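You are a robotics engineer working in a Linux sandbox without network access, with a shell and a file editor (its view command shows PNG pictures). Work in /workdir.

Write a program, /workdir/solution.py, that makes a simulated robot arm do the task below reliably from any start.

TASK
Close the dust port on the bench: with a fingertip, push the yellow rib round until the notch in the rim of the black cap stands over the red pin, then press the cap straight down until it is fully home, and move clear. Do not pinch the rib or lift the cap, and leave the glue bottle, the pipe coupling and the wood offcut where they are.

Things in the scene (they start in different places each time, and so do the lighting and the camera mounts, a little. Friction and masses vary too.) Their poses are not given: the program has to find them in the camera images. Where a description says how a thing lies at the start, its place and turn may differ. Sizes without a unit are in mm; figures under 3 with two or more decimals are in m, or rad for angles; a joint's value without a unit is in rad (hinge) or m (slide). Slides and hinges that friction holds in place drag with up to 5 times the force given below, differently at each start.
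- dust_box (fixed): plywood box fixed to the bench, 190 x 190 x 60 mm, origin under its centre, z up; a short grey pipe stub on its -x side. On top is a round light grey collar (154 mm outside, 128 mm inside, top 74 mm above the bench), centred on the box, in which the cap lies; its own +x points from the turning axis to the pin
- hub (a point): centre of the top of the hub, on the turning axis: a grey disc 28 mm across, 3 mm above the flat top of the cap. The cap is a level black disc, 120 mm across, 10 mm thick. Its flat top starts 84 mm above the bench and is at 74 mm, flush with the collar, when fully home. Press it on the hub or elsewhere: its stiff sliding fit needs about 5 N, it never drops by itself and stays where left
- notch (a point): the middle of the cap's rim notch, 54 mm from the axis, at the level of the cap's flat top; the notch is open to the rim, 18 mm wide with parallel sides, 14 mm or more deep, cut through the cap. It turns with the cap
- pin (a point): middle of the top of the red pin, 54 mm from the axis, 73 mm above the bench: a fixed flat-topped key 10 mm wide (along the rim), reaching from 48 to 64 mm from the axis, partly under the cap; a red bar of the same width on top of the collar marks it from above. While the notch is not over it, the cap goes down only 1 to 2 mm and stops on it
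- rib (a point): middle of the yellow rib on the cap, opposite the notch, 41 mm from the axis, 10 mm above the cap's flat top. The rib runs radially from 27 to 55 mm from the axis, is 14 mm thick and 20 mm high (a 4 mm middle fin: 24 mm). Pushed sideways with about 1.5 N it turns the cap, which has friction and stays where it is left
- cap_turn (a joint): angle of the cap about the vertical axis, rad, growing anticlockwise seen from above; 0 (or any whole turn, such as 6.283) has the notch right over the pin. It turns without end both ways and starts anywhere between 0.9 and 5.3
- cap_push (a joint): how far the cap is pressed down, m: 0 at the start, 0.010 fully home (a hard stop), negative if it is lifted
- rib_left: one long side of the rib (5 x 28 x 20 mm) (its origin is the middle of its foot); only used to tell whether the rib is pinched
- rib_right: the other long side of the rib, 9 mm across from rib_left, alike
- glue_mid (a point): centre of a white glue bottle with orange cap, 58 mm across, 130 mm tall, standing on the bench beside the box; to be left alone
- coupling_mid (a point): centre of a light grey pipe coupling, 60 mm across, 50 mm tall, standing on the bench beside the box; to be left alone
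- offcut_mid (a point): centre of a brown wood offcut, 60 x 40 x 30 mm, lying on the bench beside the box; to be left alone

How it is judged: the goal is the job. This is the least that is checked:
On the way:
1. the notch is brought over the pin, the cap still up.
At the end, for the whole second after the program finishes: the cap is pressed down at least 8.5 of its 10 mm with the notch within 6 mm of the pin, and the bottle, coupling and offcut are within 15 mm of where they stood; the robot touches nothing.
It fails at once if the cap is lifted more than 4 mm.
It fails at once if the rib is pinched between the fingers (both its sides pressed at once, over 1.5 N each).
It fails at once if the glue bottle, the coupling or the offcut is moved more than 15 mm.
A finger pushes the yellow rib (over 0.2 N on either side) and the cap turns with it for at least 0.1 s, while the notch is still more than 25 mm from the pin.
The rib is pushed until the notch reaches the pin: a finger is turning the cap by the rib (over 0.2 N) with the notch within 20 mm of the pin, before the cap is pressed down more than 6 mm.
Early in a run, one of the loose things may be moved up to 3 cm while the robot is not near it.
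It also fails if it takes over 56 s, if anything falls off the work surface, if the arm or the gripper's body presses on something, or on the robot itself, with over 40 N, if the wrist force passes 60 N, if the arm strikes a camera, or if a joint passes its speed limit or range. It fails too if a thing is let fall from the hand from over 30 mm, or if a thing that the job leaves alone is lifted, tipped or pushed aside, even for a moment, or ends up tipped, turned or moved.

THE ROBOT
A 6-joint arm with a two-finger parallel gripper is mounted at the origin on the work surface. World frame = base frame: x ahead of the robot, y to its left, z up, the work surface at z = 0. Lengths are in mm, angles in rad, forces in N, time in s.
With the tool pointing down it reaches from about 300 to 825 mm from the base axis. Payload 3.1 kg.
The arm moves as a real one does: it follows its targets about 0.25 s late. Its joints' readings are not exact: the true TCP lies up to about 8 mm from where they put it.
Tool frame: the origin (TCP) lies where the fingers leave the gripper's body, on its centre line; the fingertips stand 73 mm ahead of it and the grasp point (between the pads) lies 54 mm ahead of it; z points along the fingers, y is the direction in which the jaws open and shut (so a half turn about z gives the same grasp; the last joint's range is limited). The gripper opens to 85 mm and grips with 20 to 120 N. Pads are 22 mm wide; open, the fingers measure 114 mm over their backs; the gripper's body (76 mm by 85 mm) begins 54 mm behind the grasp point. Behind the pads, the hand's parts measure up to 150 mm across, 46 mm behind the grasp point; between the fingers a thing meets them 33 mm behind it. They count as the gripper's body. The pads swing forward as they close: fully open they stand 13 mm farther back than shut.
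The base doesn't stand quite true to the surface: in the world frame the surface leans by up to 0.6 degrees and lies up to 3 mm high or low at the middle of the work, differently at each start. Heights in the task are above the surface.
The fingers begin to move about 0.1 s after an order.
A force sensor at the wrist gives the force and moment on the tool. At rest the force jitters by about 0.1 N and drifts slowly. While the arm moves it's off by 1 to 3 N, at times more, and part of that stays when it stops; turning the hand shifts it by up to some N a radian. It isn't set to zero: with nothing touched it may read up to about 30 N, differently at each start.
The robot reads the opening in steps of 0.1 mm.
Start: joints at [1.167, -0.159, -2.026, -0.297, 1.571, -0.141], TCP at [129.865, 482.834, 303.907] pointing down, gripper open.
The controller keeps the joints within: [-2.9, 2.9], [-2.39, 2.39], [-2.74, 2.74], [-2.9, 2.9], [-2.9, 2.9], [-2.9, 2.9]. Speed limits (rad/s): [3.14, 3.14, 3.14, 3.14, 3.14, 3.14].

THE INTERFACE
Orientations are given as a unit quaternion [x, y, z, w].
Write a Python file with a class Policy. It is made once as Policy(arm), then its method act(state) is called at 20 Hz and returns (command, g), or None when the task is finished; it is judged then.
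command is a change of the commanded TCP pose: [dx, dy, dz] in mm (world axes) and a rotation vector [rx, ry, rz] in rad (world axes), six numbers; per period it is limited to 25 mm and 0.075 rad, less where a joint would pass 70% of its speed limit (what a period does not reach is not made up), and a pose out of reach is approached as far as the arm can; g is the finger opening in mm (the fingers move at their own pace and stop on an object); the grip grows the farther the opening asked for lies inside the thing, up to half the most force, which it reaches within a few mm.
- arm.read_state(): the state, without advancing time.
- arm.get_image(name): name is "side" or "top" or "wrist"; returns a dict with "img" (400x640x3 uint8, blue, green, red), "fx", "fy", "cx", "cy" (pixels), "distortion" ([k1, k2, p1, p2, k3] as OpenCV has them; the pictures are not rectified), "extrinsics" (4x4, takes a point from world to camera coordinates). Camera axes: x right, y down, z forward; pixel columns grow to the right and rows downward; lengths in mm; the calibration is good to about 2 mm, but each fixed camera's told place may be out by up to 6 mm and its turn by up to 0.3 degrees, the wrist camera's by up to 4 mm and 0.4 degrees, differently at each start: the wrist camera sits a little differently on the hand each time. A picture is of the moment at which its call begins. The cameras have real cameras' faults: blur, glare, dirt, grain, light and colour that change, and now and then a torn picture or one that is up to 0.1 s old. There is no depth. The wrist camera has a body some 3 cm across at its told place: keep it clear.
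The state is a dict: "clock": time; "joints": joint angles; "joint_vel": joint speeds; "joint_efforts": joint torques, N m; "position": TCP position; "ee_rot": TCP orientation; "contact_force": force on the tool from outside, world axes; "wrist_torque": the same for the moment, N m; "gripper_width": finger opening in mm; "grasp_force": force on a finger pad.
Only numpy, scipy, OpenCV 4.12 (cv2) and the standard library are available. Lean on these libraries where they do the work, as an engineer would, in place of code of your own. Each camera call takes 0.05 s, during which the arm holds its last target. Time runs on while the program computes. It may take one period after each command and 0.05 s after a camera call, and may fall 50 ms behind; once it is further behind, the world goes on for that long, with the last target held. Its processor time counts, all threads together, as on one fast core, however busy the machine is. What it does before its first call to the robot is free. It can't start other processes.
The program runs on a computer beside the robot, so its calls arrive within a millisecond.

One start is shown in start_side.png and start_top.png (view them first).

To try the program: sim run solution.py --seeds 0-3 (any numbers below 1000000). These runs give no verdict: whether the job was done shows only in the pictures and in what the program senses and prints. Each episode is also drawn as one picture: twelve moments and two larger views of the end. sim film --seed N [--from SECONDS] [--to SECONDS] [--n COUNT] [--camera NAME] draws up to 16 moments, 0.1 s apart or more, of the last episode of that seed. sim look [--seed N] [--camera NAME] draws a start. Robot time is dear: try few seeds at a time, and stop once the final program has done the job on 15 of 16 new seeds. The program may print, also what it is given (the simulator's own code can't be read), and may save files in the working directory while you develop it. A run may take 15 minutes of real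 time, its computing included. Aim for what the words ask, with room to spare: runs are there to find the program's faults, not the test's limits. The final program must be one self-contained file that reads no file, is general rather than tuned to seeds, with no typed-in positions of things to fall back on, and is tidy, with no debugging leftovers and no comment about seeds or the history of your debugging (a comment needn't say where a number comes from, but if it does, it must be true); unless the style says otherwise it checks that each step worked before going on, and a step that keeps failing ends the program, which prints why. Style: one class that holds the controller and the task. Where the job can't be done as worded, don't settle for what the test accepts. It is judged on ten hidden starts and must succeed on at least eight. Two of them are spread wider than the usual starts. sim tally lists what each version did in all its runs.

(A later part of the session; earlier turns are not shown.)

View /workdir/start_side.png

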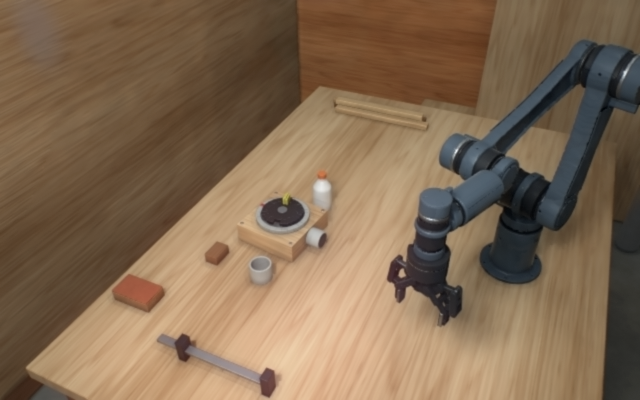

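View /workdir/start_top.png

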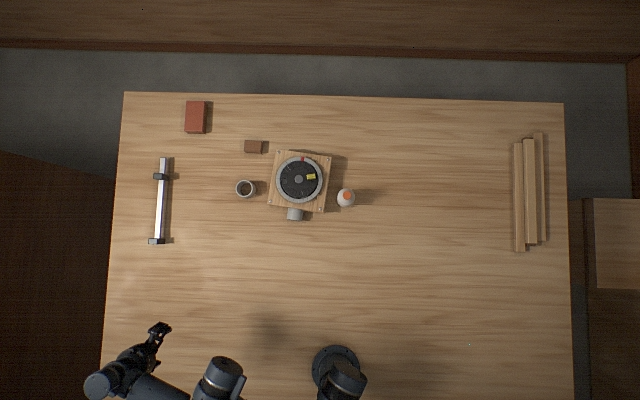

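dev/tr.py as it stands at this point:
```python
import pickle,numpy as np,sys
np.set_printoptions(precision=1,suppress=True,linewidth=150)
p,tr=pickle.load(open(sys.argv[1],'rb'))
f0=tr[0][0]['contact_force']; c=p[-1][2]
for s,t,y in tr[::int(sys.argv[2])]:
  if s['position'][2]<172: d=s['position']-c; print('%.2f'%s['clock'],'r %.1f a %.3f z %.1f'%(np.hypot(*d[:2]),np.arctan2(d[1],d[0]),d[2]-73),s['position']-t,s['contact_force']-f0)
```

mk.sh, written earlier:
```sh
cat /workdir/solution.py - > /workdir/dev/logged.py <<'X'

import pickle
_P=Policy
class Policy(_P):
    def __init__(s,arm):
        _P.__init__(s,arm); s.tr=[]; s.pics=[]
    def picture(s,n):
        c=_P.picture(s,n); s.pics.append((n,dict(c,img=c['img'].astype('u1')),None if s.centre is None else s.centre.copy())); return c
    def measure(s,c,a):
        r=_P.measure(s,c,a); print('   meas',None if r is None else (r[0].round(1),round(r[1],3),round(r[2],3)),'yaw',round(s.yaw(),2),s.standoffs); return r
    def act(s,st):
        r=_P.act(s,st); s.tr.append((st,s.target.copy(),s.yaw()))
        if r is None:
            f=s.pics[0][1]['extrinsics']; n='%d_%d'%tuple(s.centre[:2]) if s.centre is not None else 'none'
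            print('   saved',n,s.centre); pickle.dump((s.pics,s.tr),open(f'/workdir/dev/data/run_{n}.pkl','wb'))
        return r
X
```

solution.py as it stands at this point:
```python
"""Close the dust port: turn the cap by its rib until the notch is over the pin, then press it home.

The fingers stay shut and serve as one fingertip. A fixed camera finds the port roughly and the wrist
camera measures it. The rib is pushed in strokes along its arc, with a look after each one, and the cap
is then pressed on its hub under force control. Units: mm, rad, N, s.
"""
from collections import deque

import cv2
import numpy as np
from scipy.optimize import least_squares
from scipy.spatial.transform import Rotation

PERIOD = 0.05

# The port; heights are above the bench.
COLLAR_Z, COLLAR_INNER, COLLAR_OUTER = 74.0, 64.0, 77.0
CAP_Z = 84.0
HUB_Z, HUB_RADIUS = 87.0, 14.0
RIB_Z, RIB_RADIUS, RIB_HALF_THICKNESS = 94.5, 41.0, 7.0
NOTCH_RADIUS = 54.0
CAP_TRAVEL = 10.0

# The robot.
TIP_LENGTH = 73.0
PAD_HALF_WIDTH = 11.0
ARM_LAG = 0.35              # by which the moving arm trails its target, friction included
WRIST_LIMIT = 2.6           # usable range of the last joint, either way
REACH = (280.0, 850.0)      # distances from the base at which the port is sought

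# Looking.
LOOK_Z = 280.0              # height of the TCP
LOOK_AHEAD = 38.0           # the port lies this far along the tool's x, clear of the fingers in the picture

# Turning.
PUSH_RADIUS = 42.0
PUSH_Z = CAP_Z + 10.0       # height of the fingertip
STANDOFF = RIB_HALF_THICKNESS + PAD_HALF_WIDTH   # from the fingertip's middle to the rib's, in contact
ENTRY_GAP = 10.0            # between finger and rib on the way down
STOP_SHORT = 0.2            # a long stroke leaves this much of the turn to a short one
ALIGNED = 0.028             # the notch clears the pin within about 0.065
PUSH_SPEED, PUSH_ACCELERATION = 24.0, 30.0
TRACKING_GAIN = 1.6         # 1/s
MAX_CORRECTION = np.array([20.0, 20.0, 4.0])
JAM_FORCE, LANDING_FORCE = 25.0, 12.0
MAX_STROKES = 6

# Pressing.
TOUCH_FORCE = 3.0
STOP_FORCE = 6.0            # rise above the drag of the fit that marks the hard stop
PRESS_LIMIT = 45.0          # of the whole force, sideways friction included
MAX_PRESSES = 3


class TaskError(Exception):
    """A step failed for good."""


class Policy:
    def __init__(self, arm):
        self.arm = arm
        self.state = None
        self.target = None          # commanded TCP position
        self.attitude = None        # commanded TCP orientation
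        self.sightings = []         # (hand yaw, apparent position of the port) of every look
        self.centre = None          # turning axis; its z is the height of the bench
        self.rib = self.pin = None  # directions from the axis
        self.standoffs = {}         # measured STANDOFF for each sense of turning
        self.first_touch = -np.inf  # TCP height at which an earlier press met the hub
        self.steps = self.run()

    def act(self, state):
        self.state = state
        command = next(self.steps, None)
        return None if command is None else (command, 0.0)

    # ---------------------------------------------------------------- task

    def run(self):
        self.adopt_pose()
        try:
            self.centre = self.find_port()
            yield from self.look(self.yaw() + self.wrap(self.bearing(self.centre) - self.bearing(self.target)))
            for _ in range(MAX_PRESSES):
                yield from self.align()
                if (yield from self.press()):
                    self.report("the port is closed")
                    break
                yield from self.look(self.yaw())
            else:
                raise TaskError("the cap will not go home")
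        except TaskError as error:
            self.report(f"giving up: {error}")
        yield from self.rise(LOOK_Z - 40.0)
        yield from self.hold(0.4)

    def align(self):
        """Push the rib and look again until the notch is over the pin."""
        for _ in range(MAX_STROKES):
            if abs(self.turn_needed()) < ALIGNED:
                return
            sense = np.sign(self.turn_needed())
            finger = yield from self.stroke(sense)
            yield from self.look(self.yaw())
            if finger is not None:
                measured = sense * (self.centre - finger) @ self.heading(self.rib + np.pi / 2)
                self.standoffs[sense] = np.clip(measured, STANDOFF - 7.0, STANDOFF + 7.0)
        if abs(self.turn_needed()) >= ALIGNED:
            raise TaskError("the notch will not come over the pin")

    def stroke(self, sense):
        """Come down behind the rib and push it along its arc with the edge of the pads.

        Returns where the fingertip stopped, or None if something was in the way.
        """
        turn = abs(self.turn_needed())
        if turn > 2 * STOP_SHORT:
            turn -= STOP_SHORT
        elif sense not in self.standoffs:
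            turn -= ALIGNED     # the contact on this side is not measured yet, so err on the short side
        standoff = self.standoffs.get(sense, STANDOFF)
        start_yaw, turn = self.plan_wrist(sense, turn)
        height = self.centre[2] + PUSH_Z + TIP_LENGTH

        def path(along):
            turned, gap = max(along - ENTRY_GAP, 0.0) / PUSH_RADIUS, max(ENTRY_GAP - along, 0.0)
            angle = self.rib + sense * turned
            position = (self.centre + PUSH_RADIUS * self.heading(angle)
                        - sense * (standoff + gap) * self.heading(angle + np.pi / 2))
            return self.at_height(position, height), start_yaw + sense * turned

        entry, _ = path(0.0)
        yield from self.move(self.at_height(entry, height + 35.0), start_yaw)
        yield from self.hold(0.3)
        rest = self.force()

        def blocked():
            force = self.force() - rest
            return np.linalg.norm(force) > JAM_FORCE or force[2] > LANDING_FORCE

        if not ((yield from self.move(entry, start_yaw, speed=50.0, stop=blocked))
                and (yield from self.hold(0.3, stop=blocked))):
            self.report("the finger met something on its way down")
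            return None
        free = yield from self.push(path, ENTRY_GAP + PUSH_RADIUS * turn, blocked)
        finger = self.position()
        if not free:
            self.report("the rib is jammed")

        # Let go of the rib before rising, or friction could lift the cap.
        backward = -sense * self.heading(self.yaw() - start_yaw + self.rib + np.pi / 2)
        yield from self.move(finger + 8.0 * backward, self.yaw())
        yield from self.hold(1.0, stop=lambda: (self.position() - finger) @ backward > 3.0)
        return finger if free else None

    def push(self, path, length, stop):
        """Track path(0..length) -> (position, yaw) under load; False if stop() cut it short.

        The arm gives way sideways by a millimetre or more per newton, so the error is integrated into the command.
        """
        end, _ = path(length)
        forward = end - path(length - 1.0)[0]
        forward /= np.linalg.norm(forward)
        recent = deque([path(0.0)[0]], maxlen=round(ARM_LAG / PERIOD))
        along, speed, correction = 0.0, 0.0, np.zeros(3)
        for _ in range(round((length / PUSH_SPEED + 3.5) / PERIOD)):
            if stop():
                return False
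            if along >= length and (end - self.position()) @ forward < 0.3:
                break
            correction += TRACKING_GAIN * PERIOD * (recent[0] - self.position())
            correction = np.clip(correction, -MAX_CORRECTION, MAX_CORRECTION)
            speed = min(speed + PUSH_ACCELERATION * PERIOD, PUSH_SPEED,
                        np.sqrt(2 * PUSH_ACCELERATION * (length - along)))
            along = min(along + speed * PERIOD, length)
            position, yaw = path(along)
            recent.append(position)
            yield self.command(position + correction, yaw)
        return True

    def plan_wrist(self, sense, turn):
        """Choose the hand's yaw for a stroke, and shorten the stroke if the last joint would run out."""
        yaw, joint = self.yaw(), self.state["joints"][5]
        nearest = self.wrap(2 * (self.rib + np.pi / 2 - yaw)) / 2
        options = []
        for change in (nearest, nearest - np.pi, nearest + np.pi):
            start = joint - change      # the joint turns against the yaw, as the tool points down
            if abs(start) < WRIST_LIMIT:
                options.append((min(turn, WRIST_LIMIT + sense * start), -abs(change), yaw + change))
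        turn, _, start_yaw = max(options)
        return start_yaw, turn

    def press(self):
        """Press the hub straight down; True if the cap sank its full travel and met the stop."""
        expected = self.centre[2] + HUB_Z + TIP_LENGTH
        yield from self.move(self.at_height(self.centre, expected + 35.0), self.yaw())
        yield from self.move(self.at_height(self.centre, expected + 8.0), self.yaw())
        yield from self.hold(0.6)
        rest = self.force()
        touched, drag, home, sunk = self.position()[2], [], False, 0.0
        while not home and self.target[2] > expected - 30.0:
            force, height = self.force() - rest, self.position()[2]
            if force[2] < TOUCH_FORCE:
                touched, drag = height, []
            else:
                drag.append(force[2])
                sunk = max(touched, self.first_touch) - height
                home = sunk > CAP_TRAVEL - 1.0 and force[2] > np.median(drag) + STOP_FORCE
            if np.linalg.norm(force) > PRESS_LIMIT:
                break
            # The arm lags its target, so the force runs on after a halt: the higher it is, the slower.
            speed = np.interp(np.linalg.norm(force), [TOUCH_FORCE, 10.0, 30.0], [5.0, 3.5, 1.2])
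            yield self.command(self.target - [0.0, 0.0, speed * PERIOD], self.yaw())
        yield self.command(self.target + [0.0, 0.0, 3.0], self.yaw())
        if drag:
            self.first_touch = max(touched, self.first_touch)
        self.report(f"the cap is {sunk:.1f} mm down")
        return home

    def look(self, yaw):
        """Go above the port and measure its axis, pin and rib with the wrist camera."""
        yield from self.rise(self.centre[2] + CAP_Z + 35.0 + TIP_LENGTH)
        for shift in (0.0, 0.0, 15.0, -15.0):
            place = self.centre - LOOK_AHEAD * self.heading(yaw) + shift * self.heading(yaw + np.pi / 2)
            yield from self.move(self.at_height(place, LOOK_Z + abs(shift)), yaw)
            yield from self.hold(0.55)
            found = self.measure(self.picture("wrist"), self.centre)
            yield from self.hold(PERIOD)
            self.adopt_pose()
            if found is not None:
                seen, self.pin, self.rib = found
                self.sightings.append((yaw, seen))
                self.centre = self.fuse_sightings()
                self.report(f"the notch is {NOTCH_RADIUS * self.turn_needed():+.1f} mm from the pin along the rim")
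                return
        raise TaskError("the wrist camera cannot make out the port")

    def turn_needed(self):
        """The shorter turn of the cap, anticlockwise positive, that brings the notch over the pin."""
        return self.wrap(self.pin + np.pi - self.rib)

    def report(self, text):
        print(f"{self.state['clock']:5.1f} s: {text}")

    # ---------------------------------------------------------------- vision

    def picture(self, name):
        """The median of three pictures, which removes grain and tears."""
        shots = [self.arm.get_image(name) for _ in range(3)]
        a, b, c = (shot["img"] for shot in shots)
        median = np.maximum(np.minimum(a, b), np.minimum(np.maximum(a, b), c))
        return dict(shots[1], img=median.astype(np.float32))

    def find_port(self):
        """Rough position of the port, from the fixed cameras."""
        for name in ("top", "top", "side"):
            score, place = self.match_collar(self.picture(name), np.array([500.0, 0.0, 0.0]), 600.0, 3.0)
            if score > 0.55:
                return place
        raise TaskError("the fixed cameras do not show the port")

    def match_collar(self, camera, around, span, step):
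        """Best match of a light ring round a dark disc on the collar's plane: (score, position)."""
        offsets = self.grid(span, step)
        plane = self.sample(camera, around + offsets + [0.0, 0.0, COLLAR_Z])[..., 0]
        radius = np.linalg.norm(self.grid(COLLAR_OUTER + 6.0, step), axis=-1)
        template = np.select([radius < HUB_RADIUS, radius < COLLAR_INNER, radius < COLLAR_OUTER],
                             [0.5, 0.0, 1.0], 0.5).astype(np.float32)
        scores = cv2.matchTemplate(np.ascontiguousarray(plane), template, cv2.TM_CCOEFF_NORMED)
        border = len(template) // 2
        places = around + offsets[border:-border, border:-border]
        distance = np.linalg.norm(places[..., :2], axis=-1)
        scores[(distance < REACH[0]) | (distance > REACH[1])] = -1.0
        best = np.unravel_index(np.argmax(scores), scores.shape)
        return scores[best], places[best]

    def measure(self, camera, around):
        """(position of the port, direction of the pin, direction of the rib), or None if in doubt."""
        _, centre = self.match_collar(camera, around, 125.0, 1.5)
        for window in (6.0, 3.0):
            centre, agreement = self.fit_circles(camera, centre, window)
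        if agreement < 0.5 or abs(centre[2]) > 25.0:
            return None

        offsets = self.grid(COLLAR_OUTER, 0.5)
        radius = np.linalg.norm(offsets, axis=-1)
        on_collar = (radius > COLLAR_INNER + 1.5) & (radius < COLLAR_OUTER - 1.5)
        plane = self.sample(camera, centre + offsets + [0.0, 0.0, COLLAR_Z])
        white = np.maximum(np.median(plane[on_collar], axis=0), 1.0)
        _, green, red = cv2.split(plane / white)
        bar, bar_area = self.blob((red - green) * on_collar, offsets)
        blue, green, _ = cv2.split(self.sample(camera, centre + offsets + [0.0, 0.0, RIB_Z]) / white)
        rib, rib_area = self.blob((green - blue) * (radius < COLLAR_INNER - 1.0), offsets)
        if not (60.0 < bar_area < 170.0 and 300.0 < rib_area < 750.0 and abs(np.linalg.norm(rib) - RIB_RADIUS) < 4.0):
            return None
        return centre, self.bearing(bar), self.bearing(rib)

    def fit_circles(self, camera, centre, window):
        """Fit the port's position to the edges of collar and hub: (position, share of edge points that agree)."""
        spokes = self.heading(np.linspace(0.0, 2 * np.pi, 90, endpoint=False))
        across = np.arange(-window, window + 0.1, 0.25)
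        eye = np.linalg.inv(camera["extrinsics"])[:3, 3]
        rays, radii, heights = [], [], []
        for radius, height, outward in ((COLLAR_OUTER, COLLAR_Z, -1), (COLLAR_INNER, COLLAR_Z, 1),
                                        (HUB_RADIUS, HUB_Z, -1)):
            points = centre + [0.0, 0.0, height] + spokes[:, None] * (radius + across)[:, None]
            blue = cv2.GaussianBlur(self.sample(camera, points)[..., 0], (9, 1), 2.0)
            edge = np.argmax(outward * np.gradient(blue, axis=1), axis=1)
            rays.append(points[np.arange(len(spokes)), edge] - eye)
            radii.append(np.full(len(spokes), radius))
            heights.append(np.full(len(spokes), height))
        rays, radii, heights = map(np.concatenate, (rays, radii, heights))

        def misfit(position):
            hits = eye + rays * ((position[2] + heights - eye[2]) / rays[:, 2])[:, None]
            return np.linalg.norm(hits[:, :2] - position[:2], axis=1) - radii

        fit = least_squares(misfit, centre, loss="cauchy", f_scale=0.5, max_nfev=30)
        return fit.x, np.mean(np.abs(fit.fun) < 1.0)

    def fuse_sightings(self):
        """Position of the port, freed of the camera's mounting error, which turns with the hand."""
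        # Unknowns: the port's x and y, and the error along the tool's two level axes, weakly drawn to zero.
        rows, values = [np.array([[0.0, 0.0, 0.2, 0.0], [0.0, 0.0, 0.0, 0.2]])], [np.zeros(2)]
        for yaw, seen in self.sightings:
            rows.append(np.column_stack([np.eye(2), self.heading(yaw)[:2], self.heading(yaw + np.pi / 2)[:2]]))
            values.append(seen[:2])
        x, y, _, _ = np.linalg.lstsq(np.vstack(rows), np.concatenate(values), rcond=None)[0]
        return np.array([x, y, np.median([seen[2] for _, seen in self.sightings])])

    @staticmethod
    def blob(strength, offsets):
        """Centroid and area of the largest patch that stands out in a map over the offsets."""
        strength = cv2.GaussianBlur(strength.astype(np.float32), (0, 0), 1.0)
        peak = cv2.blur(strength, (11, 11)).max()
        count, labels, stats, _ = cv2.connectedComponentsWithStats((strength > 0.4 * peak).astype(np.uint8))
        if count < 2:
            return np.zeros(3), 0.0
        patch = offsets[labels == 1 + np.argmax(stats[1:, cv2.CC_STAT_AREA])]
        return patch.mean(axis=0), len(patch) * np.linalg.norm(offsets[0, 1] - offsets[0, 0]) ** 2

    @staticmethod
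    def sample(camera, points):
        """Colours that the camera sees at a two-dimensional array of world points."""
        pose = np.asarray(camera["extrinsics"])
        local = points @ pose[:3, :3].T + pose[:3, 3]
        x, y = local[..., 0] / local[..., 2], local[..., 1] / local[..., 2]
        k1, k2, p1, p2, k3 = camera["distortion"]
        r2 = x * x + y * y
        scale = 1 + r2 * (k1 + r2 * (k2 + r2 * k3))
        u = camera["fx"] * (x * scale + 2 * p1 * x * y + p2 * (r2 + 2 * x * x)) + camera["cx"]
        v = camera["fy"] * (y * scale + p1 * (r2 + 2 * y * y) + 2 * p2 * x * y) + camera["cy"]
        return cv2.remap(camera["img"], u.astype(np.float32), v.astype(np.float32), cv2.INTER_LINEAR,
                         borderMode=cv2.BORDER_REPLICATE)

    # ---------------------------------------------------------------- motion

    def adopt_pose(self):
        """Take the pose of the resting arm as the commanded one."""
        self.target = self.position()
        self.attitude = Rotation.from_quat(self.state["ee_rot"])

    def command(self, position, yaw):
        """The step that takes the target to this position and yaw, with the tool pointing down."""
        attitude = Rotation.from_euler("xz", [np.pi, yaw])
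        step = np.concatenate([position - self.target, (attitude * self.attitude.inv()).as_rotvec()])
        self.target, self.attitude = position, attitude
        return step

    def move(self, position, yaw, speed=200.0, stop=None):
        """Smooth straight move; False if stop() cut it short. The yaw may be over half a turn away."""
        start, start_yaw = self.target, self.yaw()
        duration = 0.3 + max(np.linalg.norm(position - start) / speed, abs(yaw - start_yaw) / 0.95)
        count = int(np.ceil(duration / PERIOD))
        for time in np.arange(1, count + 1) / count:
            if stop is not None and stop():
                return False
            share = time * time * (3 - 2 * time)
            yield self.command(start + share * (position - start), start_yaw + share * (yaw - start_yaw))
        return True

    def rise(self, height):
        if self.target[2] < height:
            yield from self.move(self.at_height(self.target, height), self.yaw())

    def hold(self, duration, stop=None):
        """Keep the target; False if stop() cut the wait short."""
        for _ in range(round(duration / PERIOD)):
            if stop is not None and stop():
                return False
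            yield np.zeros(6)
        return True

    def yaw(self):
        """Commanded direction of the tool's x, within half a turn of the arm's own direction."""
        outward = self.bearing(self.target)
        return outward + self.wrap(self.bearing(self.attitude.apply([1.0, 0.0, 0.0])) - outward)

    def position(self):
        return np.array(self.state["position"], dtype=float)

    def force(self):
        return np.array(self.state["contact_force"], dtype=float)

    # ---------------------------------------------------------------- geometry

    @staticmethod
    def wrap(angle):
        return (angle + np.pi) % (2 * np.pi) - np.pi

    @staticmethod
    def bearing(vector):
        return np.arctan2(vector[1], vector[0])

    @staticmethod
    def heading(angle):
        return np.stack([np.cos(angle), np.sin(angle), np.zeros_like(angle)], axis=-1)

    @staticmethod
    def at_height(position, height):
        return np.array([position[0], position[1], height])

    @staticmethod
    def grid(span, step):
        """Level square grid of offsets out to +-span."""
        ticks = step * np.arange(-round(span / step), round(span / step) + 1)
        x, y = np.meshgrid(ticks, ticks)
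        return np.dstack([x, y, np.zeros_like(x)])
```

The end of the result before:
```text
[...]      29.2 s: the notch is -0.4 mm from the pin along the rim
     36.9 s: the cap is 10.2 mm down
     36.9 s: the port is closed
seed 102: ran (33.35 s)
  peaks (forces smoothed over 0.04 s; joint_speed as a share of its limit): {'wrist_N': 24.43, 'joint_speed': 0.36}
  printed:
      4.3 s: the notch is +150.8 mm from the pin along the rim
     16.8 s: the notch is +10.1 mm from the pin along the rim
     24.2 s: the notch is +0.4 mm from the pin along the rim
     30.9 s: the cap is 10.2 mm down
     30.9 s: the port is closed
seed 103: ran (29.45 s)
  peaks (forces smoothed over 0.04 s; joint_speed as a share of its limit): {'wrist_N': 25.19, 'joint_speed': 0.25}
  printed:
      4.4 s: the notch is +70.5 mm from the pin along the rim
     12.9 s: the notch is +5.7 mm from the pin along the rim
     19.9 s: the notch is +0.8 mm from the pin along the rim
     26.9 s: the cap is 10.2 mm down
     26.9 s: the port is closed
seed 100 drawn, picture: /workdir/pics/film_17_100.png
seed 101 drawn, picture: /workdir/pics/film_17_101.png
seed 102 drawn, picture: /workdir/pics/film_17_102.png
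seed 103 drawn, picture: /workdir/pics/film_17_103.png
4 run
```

```bash
cd /workdir; sim run solution.py --seeds 104-109 | grep -v drawn
```

```text
seed 104: ran (38.75 s)
  peaks (forces smoothed over 0.04 s; joint_speed as a share of its limit): {'wrist_N': 19.83, 'joint_speed': 0.2}
  printed:
      4.5 s: the notch is -111.1 mm from the pin along the rim
     14.2 s: the notch is -5.6 mm from the pin along the rim
     22.5 s: the notch is -5.1 mm from the pin along the rim
     29.4 s: the notch is +0.3 mm from the pin along the rim
     36.2 s: the cap is 10.1 mm down
     36.2 s: the port is closed
seed 105: ran (41.0 s)
  peaks (forces smoothed over 0.04 s; joint_speed as a share of its limit): {'wrist_N': 24.61, 'joint_speed': 0.35}
  printed:
      4.1 s: the notch is -165.6 mm from the pin along the rim
     16.9 s: the notch is -12.7 mm from the pin along the rim
     23.9 s: the notch is -1.7 mm from the pin along the rim
     31.1 s: the notch is -0.4 mm from the pin along the rim
     38.5 s: the cap is 10.2 mm down
     38.5 s: the port is closed
seed 106: ran (33.15 s)
  peaks (forces smoothed over 0.04 s; joint_speed as a share of its limit): {'wrist_N': 21.68, 'joint_speed': 0.32}
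  printed:
      4.8 s: the notch is -142.5 mm from the pin along the rim
     16.4 s: the notch is -11.6 mm from the pin along the rim
     23.8 s: the notch is -1.1 mm from the pin along the rim
     30.6 s: the cap is 10.2 mm down
     30.6 s: the port is closed
seed 107: ran (32.5 s)
  peaks (forces smoothed over 0.04 s; joint_speed as a share of its limit): {'wrist_N': 24.59, 'joint_speed': 0.31}
  printed:
      3.9 s: the notch is -123.3 mm from the pin along the rim
     15.9 s: the notch is -10.2 mm from the pin along the rim
     23.1 s: the notch is -1.4 mm from the pin along the rim
     30.0 s: the cap is 10.2 mm down
     30.0 s: the port is closed
seed 108: ran (32.45 s)
  peaks (forces smoothed over 0.04 s; joint_speed as a share of its limit): {'wrist_N': 22.55, 'joint_speed': 0.29}
  printed:
      4.8 s: the notch is +121.4 mm from the pin along the rim
     15.2 s: the notch is +9.5 mm from the pin along the rim
     22.8 s: the notch is +0.0 mm from the pin along the rim
     29.9 s: the cap is 10.2 mm down
     29.9 s: the port is closed
seed 109: ran (29.95 s)
  peaks (forces smoothed over 0.04 s; joint_speed as a share of its limit): {'wrist_N': 24.74, 'joint_speed': 0.21}
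  printed:
      4.5 s: the notch is -78.9 mm from the pin along the rim
     13.1 s: the notch is -15.1 mm from the pin along the rim
     20.1 s: the notch is -1.4 mm from the pin along the rim
     27.5 s: the cap is 10.2 mm down
     27.5 s: the port is closed
6 run
```

```bash
cd /workdir; sh dev/mk.sh; sim run dev/logged.py --seeds 104; python3 dev/tr.py $(ls -t dev/data/run*|head -1) 3 | awk '$1<28'
```

```text
seed 104: ran (38.75 s)
  peaks (forces smoothed over 0.04 s; joint_speed as a share of its limit): {'wrist_N': 19.83, 'joint_speed': 0.2}
  printed:
       meas (array([605.2,  -7.1,  -2. ]), np.float64(-0.52), np.float64(-1.605)) yaw -0.02 {}
      4.5 s: the notch is -111.1 mm from the pin along the rim
       meas (array([608. ,  -3.6,  -1.8]), np.float64(-0.518), np.float64(2.727)) yaw -1.89 {}
     14.2 s: the notch is -5.6 mm from the pin along the rim
       meas (array([608.7,  -3.6,  -1.8]), np.float64(-0.518), np.float64(2.719)) yaw -2.09 {np.float64(-1.0): np.float64(22.95846997645317)}
     22.5 s: the notch is -5.1 mm from the pin along the rim
       meas (array([608.6,  -3.8,  -1.8]), np.float64(-0.519), np.float64(2.617)) yaw -2.09 {np.float64(-1.0): np.float64(19.29042510199157)}
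     29.4 s: the notch is +0.3 mm from the pin along the rim
     36.2 s: the cap is 10.1 mm down
     36.2 s: the port is closed
       saved 607_-6 [607.88974759  -6.39096232  -1.82234715]
seed 104 drawn, picture: /workdir/pics/film_24_104.png
1 run
6.75 r 49.9 a -1.069 z 98.2 [ 0.2 -0.1  4.4] [0.1 0.5 0.3]
6.90 r 49.8 a -1.070 z 95.4 [ 0.1 -0.1  1.6] [-0.1 -0.  -0. ]
7.05 r 49.8 a -1.070 z 94.5 [ 0.4 -0.1  0.7] [-0.6 -0.4  0.1]
7.20 r 49.8 a -1.072 z 94.1 [ 1.2 -0.1  0.4] [-0.4 -0.2 -0.1]
7.35 r 49.4 a -1.080 z 93.4 [ 2.2 -0.1 -0.3] [-0.2 -0.3 -0.1]
7.50 r 48.7 a -1.098 z 91.9 [ 3.1  0.1 -2.1] [-0.1 -0.6  0.4]
7.65 r 47.8 a -1.134 z 89.9 [ 3.8  0.1 -4.9] [-0.2 -0.1 -0.2]
7.80 r 47.3 a -1.170 z 92.1 [ 5.3  0.4 -3.3] [-0.2  0.3 -0.1]
7.95 r 46.5 a -1.222 z 93.6 [ 6.1  1.4 -2. ] [ 2.6 -0.4 -3. ]
8.10 r 46.2 a -1.289 z 94.7 [ 6.7  1.3 -0.7] [ 2.1 -1.2 -2.5]
8.25 r 46.1 a -1.365 z 95.0 [ 7.   0.9 -0.2] [ 2.6 -0.9 -1.7]
8.40 r 46.1 a -1.444 z 95.0 [7.3 0.4 0.1] [ 2.4 -0.6 -2.9]
8.55 r 46.1 a -1.524 z 95.0 [ 7.5 -0.1  0.3] [ 3.2 -0.5 -1.8]
8.70 r 46.1 a -1.605 z 94.9 [ 7.7 -0.6  0.5] [ 2.6 -0.4 -1.5]
8.85 r 46.1 a -1.687 z 94.9 [ 7.8 -1.1  0.7] [ 2.5 -1.1 -2.2]
9.00 r 46.1 a -1.769 z 94.8 [ 7.8 -1.5  1. ] [ 2.9  0.7 -0.6]
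9.15 r 46.1 a -1.853 z 94.8 [ 7.8 -1.9  1.2] [ 3.5 -1.  -0.9]
9.30 r 46.6 a -1.933 z 94.9 [ 7.7 -2.8  1.5] [4.  1.2 0.4]
9.45 r 47.4 a -2.011 z 94.9 [ 7.5 -4.2  1.8] [ 3.2  0.5 -0.1]
9.60 r 48.4 a -2.086 z 94.8 [ 7.1 -6.   1.9] [ 2.1 -0.3  0.7]
9.75 r 49.6 a -2.155 z 94.6 [ 6.6 -8.3  1.8] [ 2.5 -0.9  1.5]
9.90 r 49.9 a -2.230 z 94.5 [ 6.1 -9.9  1.9] [ 2.8 -1.4  0.9]
10.05 r 50.6 a -2.301 z 94.3 [  5.4 -12.    1.9] [ 1.2 -2.2  0.6]
10.20 r 51.4 a -2.363 z 94.1 [  4.7 -14.6   1.8] [ 1.9 -0.6  0.1]
10.35 r 52.8 a -2.409 z 93.9 [  3.9 -18.8   1.6] [ 2.3 -2.8  0.7]
10.50 r 51.9 a -2.499 z 93.6 [  3.  -19.6   1.3] [-1.4 -2.7  2.8]
10.65 r 50.9 a -2.598 z 93.2 [  2.2 -19.7   0.8] [-1.4 -3.2  0.5]
10.80 r 49.9 a -2.700 z 93.0 [  1.5 -18.8   0.4] [-2.9 -2.9  0.8]
10.95 r 49.1 a -2.797 z 93.0 [  0.8 -17.2   0.1] [-2.3 -2.9  1.3]
11.10 r 48.7 a -2.881 z 93.0 [  0.3 -15.4  -0.1] [-4.1 -2.6  0.4]
11.25 r 48.5 a -2.947 z 93.0 [ -0.1 -13.5  -0.2] [-3.1 -2.1  0.4]
11.40 r 48.1 a -3.015 z 93.1 [ -0.2 -10.5  -0.3] [-3.5 -1.3 -0.9]
11.55 r 47.5 a -3.117 z 93.2 [ 0.9 -0.4 -0.1] [-0.2 -2.8 -2.3]
11.70 r 47.6 a 3.128 z 93.6 [2.1 9.9 0.4] [-0.2 -2.5 -1.4]
11.85 r 48.5 a -3.135 z 93.7 [ 1.7 11.4  0.5] [-0.8  0.4 -0.1]
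12.00 r 49.5 a -3.053 z 93.5 [0.9 7.4 0.4] [-1.2  0.6  0.3]
12.15 r 50.5 a -2.972 z 93.3 [ 0.4  3.2 -3.1] [-0.6  0.2 -0.3]
12.30 r 50.9 a -2.933 z 94.4 [  0.4   1.2 -13.7] [-0.1 -0.2 -0.4]
12.45 r 53.0 a -2.932 z 98.0 [ -1.6   0.7 -20. ] [-0.3 -0.2  0.6]
16.50 r 53.6 a -2.872 z 97.0 [ 0.1 -1.   3.1] [-1.1 -0.4  0.1]
16.65 r 53.6 a -2.871 z 95.1 [ 0.1 -1.   1.1] [-0.5 -0.1 -0. ]
16.80 r 53.5 a -2.871 z 94.4 [ 0.  -1.7  0.6] [-0.5  0.3  0.1]
16.95 r 53.5 a -2.871 z 94.1 [-0.4 -3.   0.4] [-0.3  0.   0.2]
17.10 r 53.5 a -2.871 z 93.7 [-1.  -4.9  0. ] [-0.4  0.2  0.1]
17.25 r 53.4 a -2.881 z 93.0 [-2.1 -7.  -0.8] [-0.5  0.3 -0.1]
17.40 r 52.8 a -2.934 z 92.2 [-3.5 -7.1 -2.1] [ 0.1  0.  -0.2]
17.55 r 51.2 a -2.991 z 92.3 [-3.1 -6.2 -2.4] [ 0.2 -0.1 -0.4]
17.70 r 48.5 a -3.040 z 94.3 [-0.7 -5.2 -0.5] [-0.2  0.4 -0.7]
17.85 r 47.8 a -3.086 z 94.7 [-0.1 -3.9  0.1] [-0.7  0.2 -0.3]
18.00 r 47.5 a -3.120 z 94.7 [ 0.2 -2.4  0.4] [-0.2  0.5  0.1]
18.15 r 47.5 a -3.138 z 94.6 [ 0.3 -1.6  0.4] [-1.1  0.2 -0.1]
18.30 r 47.5 a 3.139 z 94.5 [ 0.3 -1.5  0.5] [-0.4  0.   0.1]
18.45 r 47.5 a 3.137 z 94.5 [ 0.4 -1.6  0.6] [-0.7 -0.3  0.3]
18.60 r 47.6 a 3.136 z 94.4 [ 0.5 -1.7  0.6] [-0.4 -0.3  0.1]
18.75 r 47.6 a 3.135 z 94.4 [ 0.6 -1.8  0.7] [-0.4 -0.2  0.2]
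18.90 r 47.6 a 3.134 z 94.3 [ 0.6 -1.8  0.7] [-0.4  0.1  0.3]
19.05 r 47.6 a 3.133 z 94.3 [ 0.7 -1.9  0.8] [-0.4 -0.1  0.1]
19.20 r 47.5 a 3.131 z 94.4 [ 0.9 -1.9  1. ] [-1.4 -0.7  0.1]
19.35 r 47.4 a 3.134 z 94.4 [ 1.  -2.2  1.2] [-2.1 -0.5  0.1]
19.50 r 47.7 a 3.135 z 94.1 [ 0.8 -2.3  0.9] [-0.6 -0.8  0.6]
19.65 r 48.1 a 3.131 z 93.7 [ 0.4 -2.3  0.4] [-0.2 -0.7  0.2]
19.80 r 48.3 a 3.129 z 93.4 [ 0.4 -1.7  0.1] [-0.2 -0.8  0.3]
19.95 r 48.4 a 3.130 z 93.3 [ 2.4  3.3 -0.1] [-0.3 -0.8  0.3]
20.10 r 49.6 a 3.125 z 91.8 [ 2.7  7.2 -1.5] [-0.3 -0.   0.1]
20.25 r 51.3 a -3.141 z 90.3 [ 1.   6.3 -3.1] [-0.1  0.6 -0.2]
20.40 r 51.9 a -3.076 z 91.7 [ 0.5  3.  -4.9] [-0.3  0.2 -0.3]
20.55 r 52.1 a -3.029 z 94.0 [  0.5   0.5 -14.3] [-0.3  0.1  0. ]
20.70 r 54.1 a -3.018 z 98.1 [ -1.4  -0.3 -19.9] [-0.6 -0.4  0.3]
24.75 r 51.2 a -2.948 z 98.3 [ 0.1 -0.4  4.3] [-0.6  0.3 -0.3]
24.90 r 51.2 a -2.949 z 95.6 [ 0.1 -0.3  1.6] [-0.6  0.3 -0.2]
25.05 r 51.2 a -2.948 z 94.6 [ 0.  -0.6  0.7] [-0.4  0.2  0.2]
25.20 r 51.1 a -2.948 z 94.3 [-0.3 -1.5  0.5] [-0.5  0.3 -0. ]
25.35 r 51.1 a -2.948 z 93.9 [-0.9 -3.   0.1] [-0.5  0.2  0.3]
25.50 r 51.2 a -2.949 z 93.3 [-1.9 -5.3 -0.6] [-0.3  0.2  0. ]
25.65 r 50.9 a -2.982 z 92.4 [-3.3 -6.4 -1.8] [-1.  -0.1 -0.1]
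25.80 r 50.1 a -3.043 z 91.8 [-4.  -5.7 -2.9] [-1.2  0.3 -0.2]
25.95 r 47.2 a -3.097 z 94.0 [-1.4 -4.7 -0.8] [-0.4  0.3  0.1]
26.10 r 46.2 a 3.139 z 94.7 [-0.4 -3.6 -0. ] [-0.8 -0.1  0.7]
26.25 r 46.1 a 3.133 z 94.6 [-0.4 -3.8  0.1] [-2.2 -0.9  0.6]
26.40 r 45.9 a -3.140 z 94.5 [-0.2 -5.   0.1] [-2.  -0.5 -0.2]
26.55 r 45.9 a 3.138 z 94.5 [-0.  -5.7  0.2] [-2.5 -2.5  0.3]
26.70 r 45.8 a 3.086 z 94.5 [ 0.2 -3.8  0.3] [ 0.5 -2.2 -0.5]
26.85 r 45.9 a 3.041 z 94.5 [ 0.8 -0.4  0.3] [ 0.4 -2.5  0.2]
27.00 r 46.0 a 3.027 z 94.5 [2.8 5.2 0.1] [ 0.1 -2.6 -0. ]
27.15 r 46.0 a 3.029 z 94.5 [ 4.  8. -0.] [-0.1 -1.2  0.1]
27.30 r 47.4 a 3.085 z 93.1 [ 2.4  5.6 -1.4] [-1.4  0.9  0.2]
27.45 r 48.9 a -3.133 z 93.3 [ 0.8  2.5 -7.5] [-0.4  0.1  0.6]
27.60 r 48.8 a -3.099 z 96.9 [  0.9   0.8 -15.7] [-0.8  0.3  1.6]
```

```bash
cd /workdir; python3 - <<'E'
s=open('solution.py').read()
def rep(a,b):
    global s
    assert s.count(a)==1,a
    s=s.replace(a,b)
rep('''        self.target = None  ''','''        self.trail = []             # measured TCP position of every period
        self.target = None  ''')
rep('''        self.state = state
        command''','''        self.state = state
        self.trail.append(np.array(state["position"], dtype=float))
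        command''')
rep('''        return np.array(self.state["position"], dtype=float)''','''        return self.trail[-1]''')
rep('''        finger = self.position()
        if not free:''','''        halt, mark = self.position(), len(self.trail) - 1
        if not free:''')
rep('''move(finger + 8.0 * backward''','''move(halt + 8.0 * backward''')
rep('''(self.position() - finger) @ backward > 3.0)
        return finger if free else None''','''(self.position() - halt) @ backward > 3.0)
        return min(self.trail[mark:], key=backward.dot) if free else None''')
rep("Returns where the fingertip stopped,","Returns the farthest position that the hand reached,")
rep('''            if along >= length and (end - self.position()) @ forward < 0.3:''','''            coasted = self.position() + (self.trail[-1] - self.trail[-2]) * COAST_TIME / PERIOD
            if along >= length and (end - coasted) @ forward < 0.3:''')
rep('''WRIST_LIMIT = 2.6''','''COAST_TIME = 0.12           # for which it keeps its speed when called back
WRIST_LIMIT = 2.6''')
rep("CAP_Z + 10.0 ","CAP_Z + 11.0 ")
rep('''        The arm gives way sideways by a millimetre or more per newton, so the error is integrated into the command.''','''        The arm gives way sideways by several millimetres, so its error is integrated into the command.''')
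open('solution.py','w').write(s)
E
sim run solution.py --seeds 200-205 | grep -v drawn
```

```text
seed 200: ran (31.75 s)
  peaks (forces smoothed over 0.04 s; joint_speed as a share of its limit): {'wrist_N': 25.52, 'joint_speed': 0.31}
  printed:
      4.2 s: the notch is -154.0 mm from the pin along the rim
     15.7 s: the notch is -8.5 mm from the pin along the rim
     22.4 s: the notch is -0.7 mm from the pin along the rim
     29.2 s: the cap is 10.2 mm down
     29.2 s: the port is closed
seed 201: ran (30.65 s)
  peaks (forces smoothed over 0.04 s; joint_speed as a share of its limit): {'wrist_N': 21.36, 'joint_speed': 0.21}
  printed:
      4.6 s: the notch is -97.8 mm from the pin along the rim
     14.1 s: the notch is -9.3 mm from the pin along the rim
     21.1 s: the notch is -0.2 mm from the pin along the rim
     28.1 s: the cap is 10.2 mm down
     28.1 s: the port is closed
seed 202: ran (34.3 s)
  peaks (forces smoothed over 0.04 s; joint_speed as a share of its limit): {'wrist_N': 26.0, 'joint_speed': 0.35}
  printed:
      4.8 s: the notch is -155.3 mm from the pin along the rim
     17.4 s: the notch is -8.0 mm from the pin along the rim
     24.8 s: the notch is -0.3 mm from the pin along the rim
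     31.8 s: the cap is 10.2 mm down
     31.8 s: the port is closed
seed 203: ran (29.1 s)
  peaks (forces smoothed over 0.04 s; joint_speed as a share of its limit): {'wrist_N': 23.07, 'joint_speed': 0.26}
  printed:
      5.0 s: the notch is -54.0 mm from the pin along the rim
     13.0 s: the notch is -11.5 mm from the pin along the rim
     19.9 s: the notch is -0.4 mm from the pin along the rim
     26.6 s: the cap is 10.2 mm down
     26.6 s: the port is closed
seed 204: ran (29.15 s)
  peaks (forces smoothed over 0.04 s; joint_speed as a share of its limit): {'wrist_N': 21.53, 'joint_speed': 0.19}
  printed:
      4.0 s: the notch is -89.9 mm from the pin along the rim
     13.2 s: the notch is -9.4 mm from the pin along the rim
     20.2 s: the notch is +0.6 mm from the pin along the rim
     26.7 s: the cap is 10.2 mm down
     26.7 s: the port is closed
seed 205: ran (31.65 s)
  peaks (forces smoothed over 0.04 s; joint_speed as a share of its limit): {'wrist_N': 25.13, 'joint_speed': 0.24}
  printed:
      4.5 s: the notch is -107.0 mm from the pin along the rim
     14.3 s: the notch is -10.3 mm from the pin along the rim
     21.6 s: the notch is -0.2 mm from the pin along the rim
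     29.1 s: the cap is 10.2 mm down
     29.1 s: the port is closed
6 run
```

```bash
cd /workdir; sim run solution.py --seeds 206-210 | grep -v drawn
```

```text
seed 206: ran (32.75 s)
  peaks (forces smoothed over 0.04 s; joint_speed as a share of its limit): {'wrist_N': 24.28, 'joint_speed': 0.29}
  printed:
      4.8 s: the notch is -146.9 mm from the pin along the rim
     15.8 s: the notch is -12.4 mm from the pin along the rim
     23.1 s: the notch is -0.1 mm from the pin along the rim
     30.2 s: the cap is 10.2 mm down
     30.2 s: the port is closed
seed 207: ran (28.85 s)
  peaks (forces smoothed over 0.04 s; joint_speed as a share of its limit): {'wrist_N': 27.07, 'joint_speed': 0.25}
  printed:
      4.0 s: the notch is -77.0 mm from the pin along the rim
     12.5 s: the notch is -8.0 mm from the pin along the rim
     19.2 s: the notch is -0.2 mm from the pin along the rim
     26.4 s: the cap is 10.2 mm down
     26.4 s: the port is closed
seed 208: ran (29.9 s)
  peaks (forces smoothed over 0.04 s; joint_speed as a share of its limit): {'wrist_N': 25.28, 'joint_speed': 0.19}
  printed:
      3.6 s: the notch is -97.6 mm from the pin along the rim
     12.9 s: the notch is -13.3 mm from the pin along the rim
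     19.8 s: the notch is -0.8 mm from the pin along the rim
     27.4 s: the cap is 10.2 mm down
     27.4 s: the port is closed
seed 209: ran (30.7 s)
  peaks (forces smoothed over 0.04 s; joint_speed as a share of its limit): {'wrist_N': 23.64, 'joint_speed': 0.28}
  printed:
      4.2 s: the notch is -71.7 mm from the pin along the rim
     13.2 s: the notch is -10.9 mm from the pin along the rim
     20.5 s: the notch is -0.3 mm from the pin along the rim
     28.2 s: the cap is 10.2 mm down
     28.2 s: the port is closed
seed 210: ran (34.5 s)
  peaks (forces smoothed over 0.04 s; joint_speed as a share of its limit): {'wrist_N': 23.66, 'joint_speed': 0.34}
  printed:
      4.8 s: the notch is -140.3 mm from the pin along the rim
     17.4 s: the notch is -11.9 mm from the pin along the rim
     24.6 s: the notch is -0.1 mm from the pin along the rim
     32.0 s: the cap is 10.2 mm down
     32.0 s: the port is closed
5 run
```

```bash
cd /workdir; sim run solution.py --seeds 211-215 | grep -v drawn; sim tally; python3 -c "
import cv2,glob,numpy as np
I=[cv2.resize(cv2.imread(glob.glob(f'pics/film_*_{s}.png')[0])[675:],None,fx=.4,fy=.4,interpolation=cv2.INTER_AREA) for s in range(200,216)]
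I+=[I[0]*0]*2
cv2.imwrite('m.png',np.vstack([np.hstack(I[i:i+3]) for i in range(0,18,3)]))"
```

View /workdir/m.png

```text
seed 211: ran (29.0 s)
  peaks (forces smoothed over 0.04 s; joint_speed as a share of its limit): {'wrist_N': 24.22, 'joint_speed': 0.24}
  printed:
      4.5 s: the notch is +54.3 mm from the pin along the rim
     12.4 s: the notch is +8.7 mm from the pin along the rim
     19.4 s: the notch is -0.2 mm from the pin along the rim
     26.5 s: the cap is 10.2 mm down
     26.5 s: the port is closed
seed 212: ran (30.65 s)
  peaks (forces smoothed over 0.04 s; joint_speed as a share of its limit): {'wrist_N': 25.21, 'joint_speed': 0.24}
  printed:
      4.6 s: the notch is +101.6 mm from the pin along the rim
     13.8 s: the notch is +11.8 mm from the pin along the rim
     20.6 s: the notch is -0.3 mm from the pin along the rim
     28.2 s: the cap is 10.2 mm down
     28.2 s: the port is closed
seed 213: ran (30.35 s)
  peaks (forces smoothed over 0.04 s; joint_speed as a share of its limit): {'wrist_N': 23.32, 'joint_speed': 0.19}
  printed:
      3.8 s: the notch is -117.9 mm from the pin along the rim
     13.6 s: the notch is -10.6 mm from the pin along the rim
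     20.4 s: the notch is +0.5 mm from the pin along the rim
     27.9 s: the cap is 10.2 mm down
     27.9 s: the port is closed
seed 214: ran (33.0 s)
  peaks (forces smoothed over 0.04 s; joint_speed as a share of its limit): {'wrist_N': 25.32, 'joint_speed': 0.35}
  printed:
      4.1 s: the notch is -125.3 mm from the pin along the rim
     16.1 s: the notch is -10.8 mm from the pin along the rim
     23.4 s: the notch is -0.7 mm from the pin along the rim
     30.5 s: the cap is 10.2 mm down
     30.5 s: the port is closed
seed 215: ran (30.65 s)
  peaks (forces smoothed over 0.04 s; joint_speed as a share of its limit): {'wrist_N': 25.6, 'joint_speed': 0.25}
  printed:
      4.8 s: the notch is -51.0 mm from the pin along the rim
     13.2 s: the notch is -10.3 mm from the pin along the rim
     21.2 s: the notch is -0.8 mm from the pin along the rim
     28.1 s: the cap is 10.2 mm down
     28.1 s: the port is closed
5 run
version 1, dev/probe.py: 1 runs, on seeds 1; peak wrist force 2 N, highest fall 0 mm, largest shift of a thing to be left alone 0 mm
version 2, dev/logged.py: 2 runs, on seeds 1-2; peak wrist force 60 N, highest fall 0 mm, largest shift of a thing to be left alone 0 mm
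version 3, dev/logged.py: 1 runs, on seeds 1; peak wrist force 60 N, highest fall 0 mm, largest shift of a thing to be left alone 0 mm
version 4, dev/logged.py: 4 runs, on seeds 2-5; peak wrist force 25 N, highest fall 0 mm, largest shift of a thing to be left alone 0 mm
version 5, dev/logged.py: 3 runs, on seeds 5-7; peak wrist force 26 N, highest fall 0 mm, largest shift of a thing to be left alone 0 mm
version 6, dev/fault.py: 2 runs, on seeds 8-9; peak wrist force 45 N, highest fall 0 mm, largest shift of a thing to be left alone 0 mm
version 7, solution.py: 10 runs, on seeds 100-109; peak wrist force 25 N, highest fall 0 mm, largest shift of a thing to be left alone 0 mm
version 8, dev/logged.py: 1 runs, on seeds 104; peak wrist force 20 N, highest fall 0 mm, largest shift of a thing to be left alone 0 mm
version 9, solution.py as it stands: 16 runs, on seeds 200-215; peak wrist force 27 N, highest fall 0 mm, largest shift of a thing to be left alone 0 mm
```

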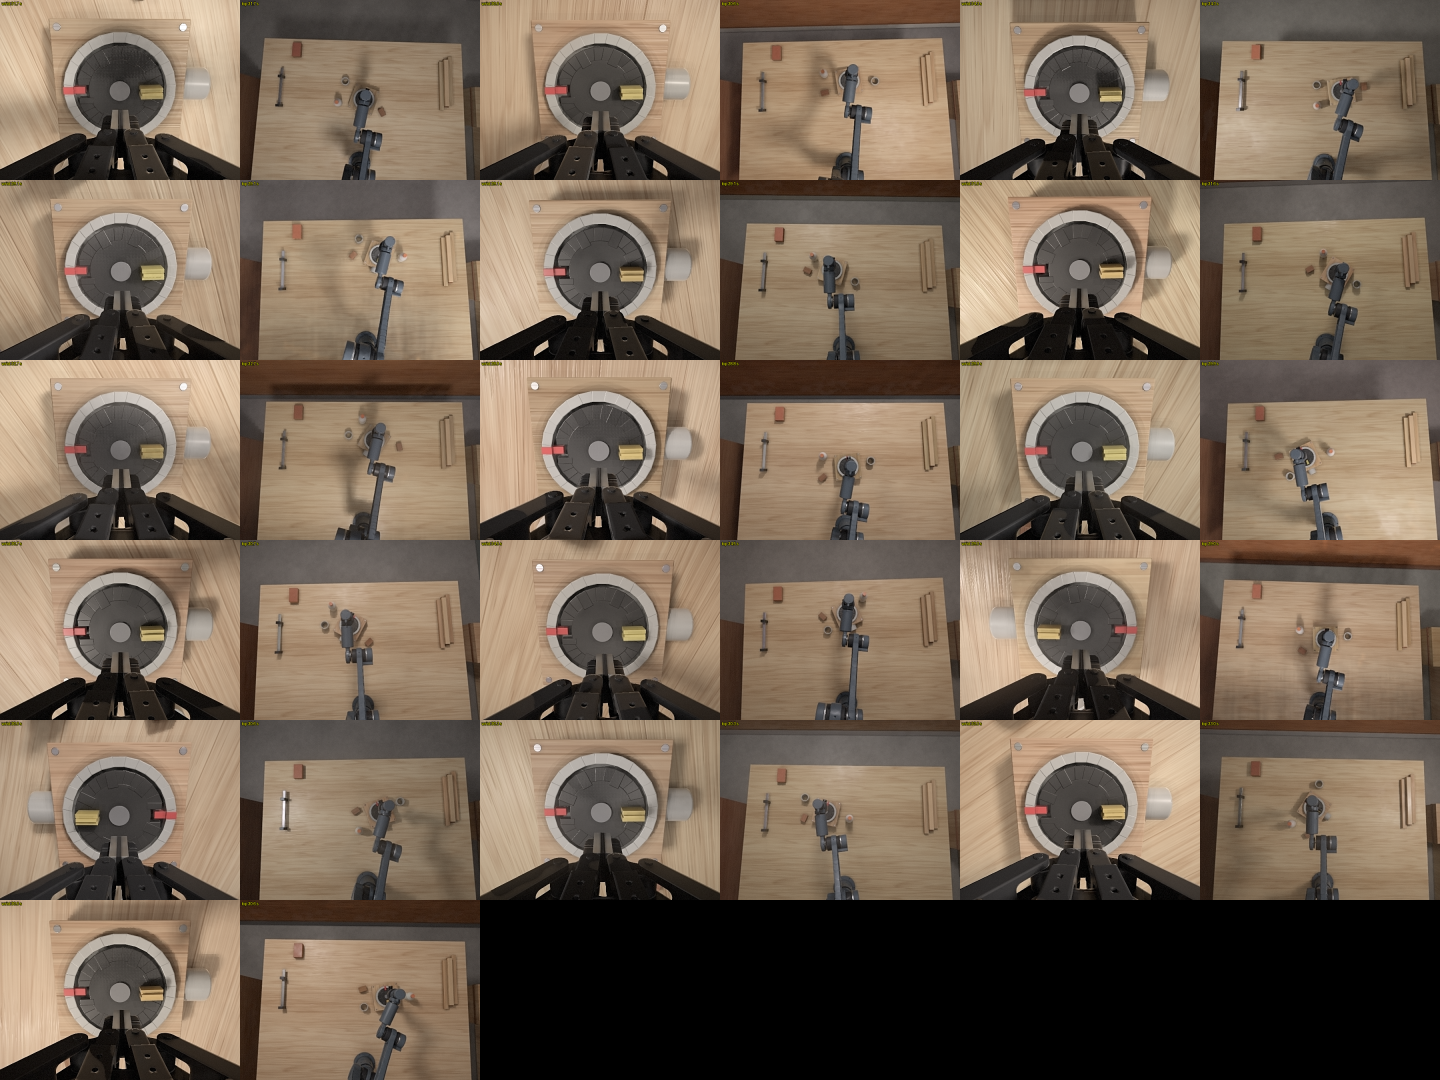

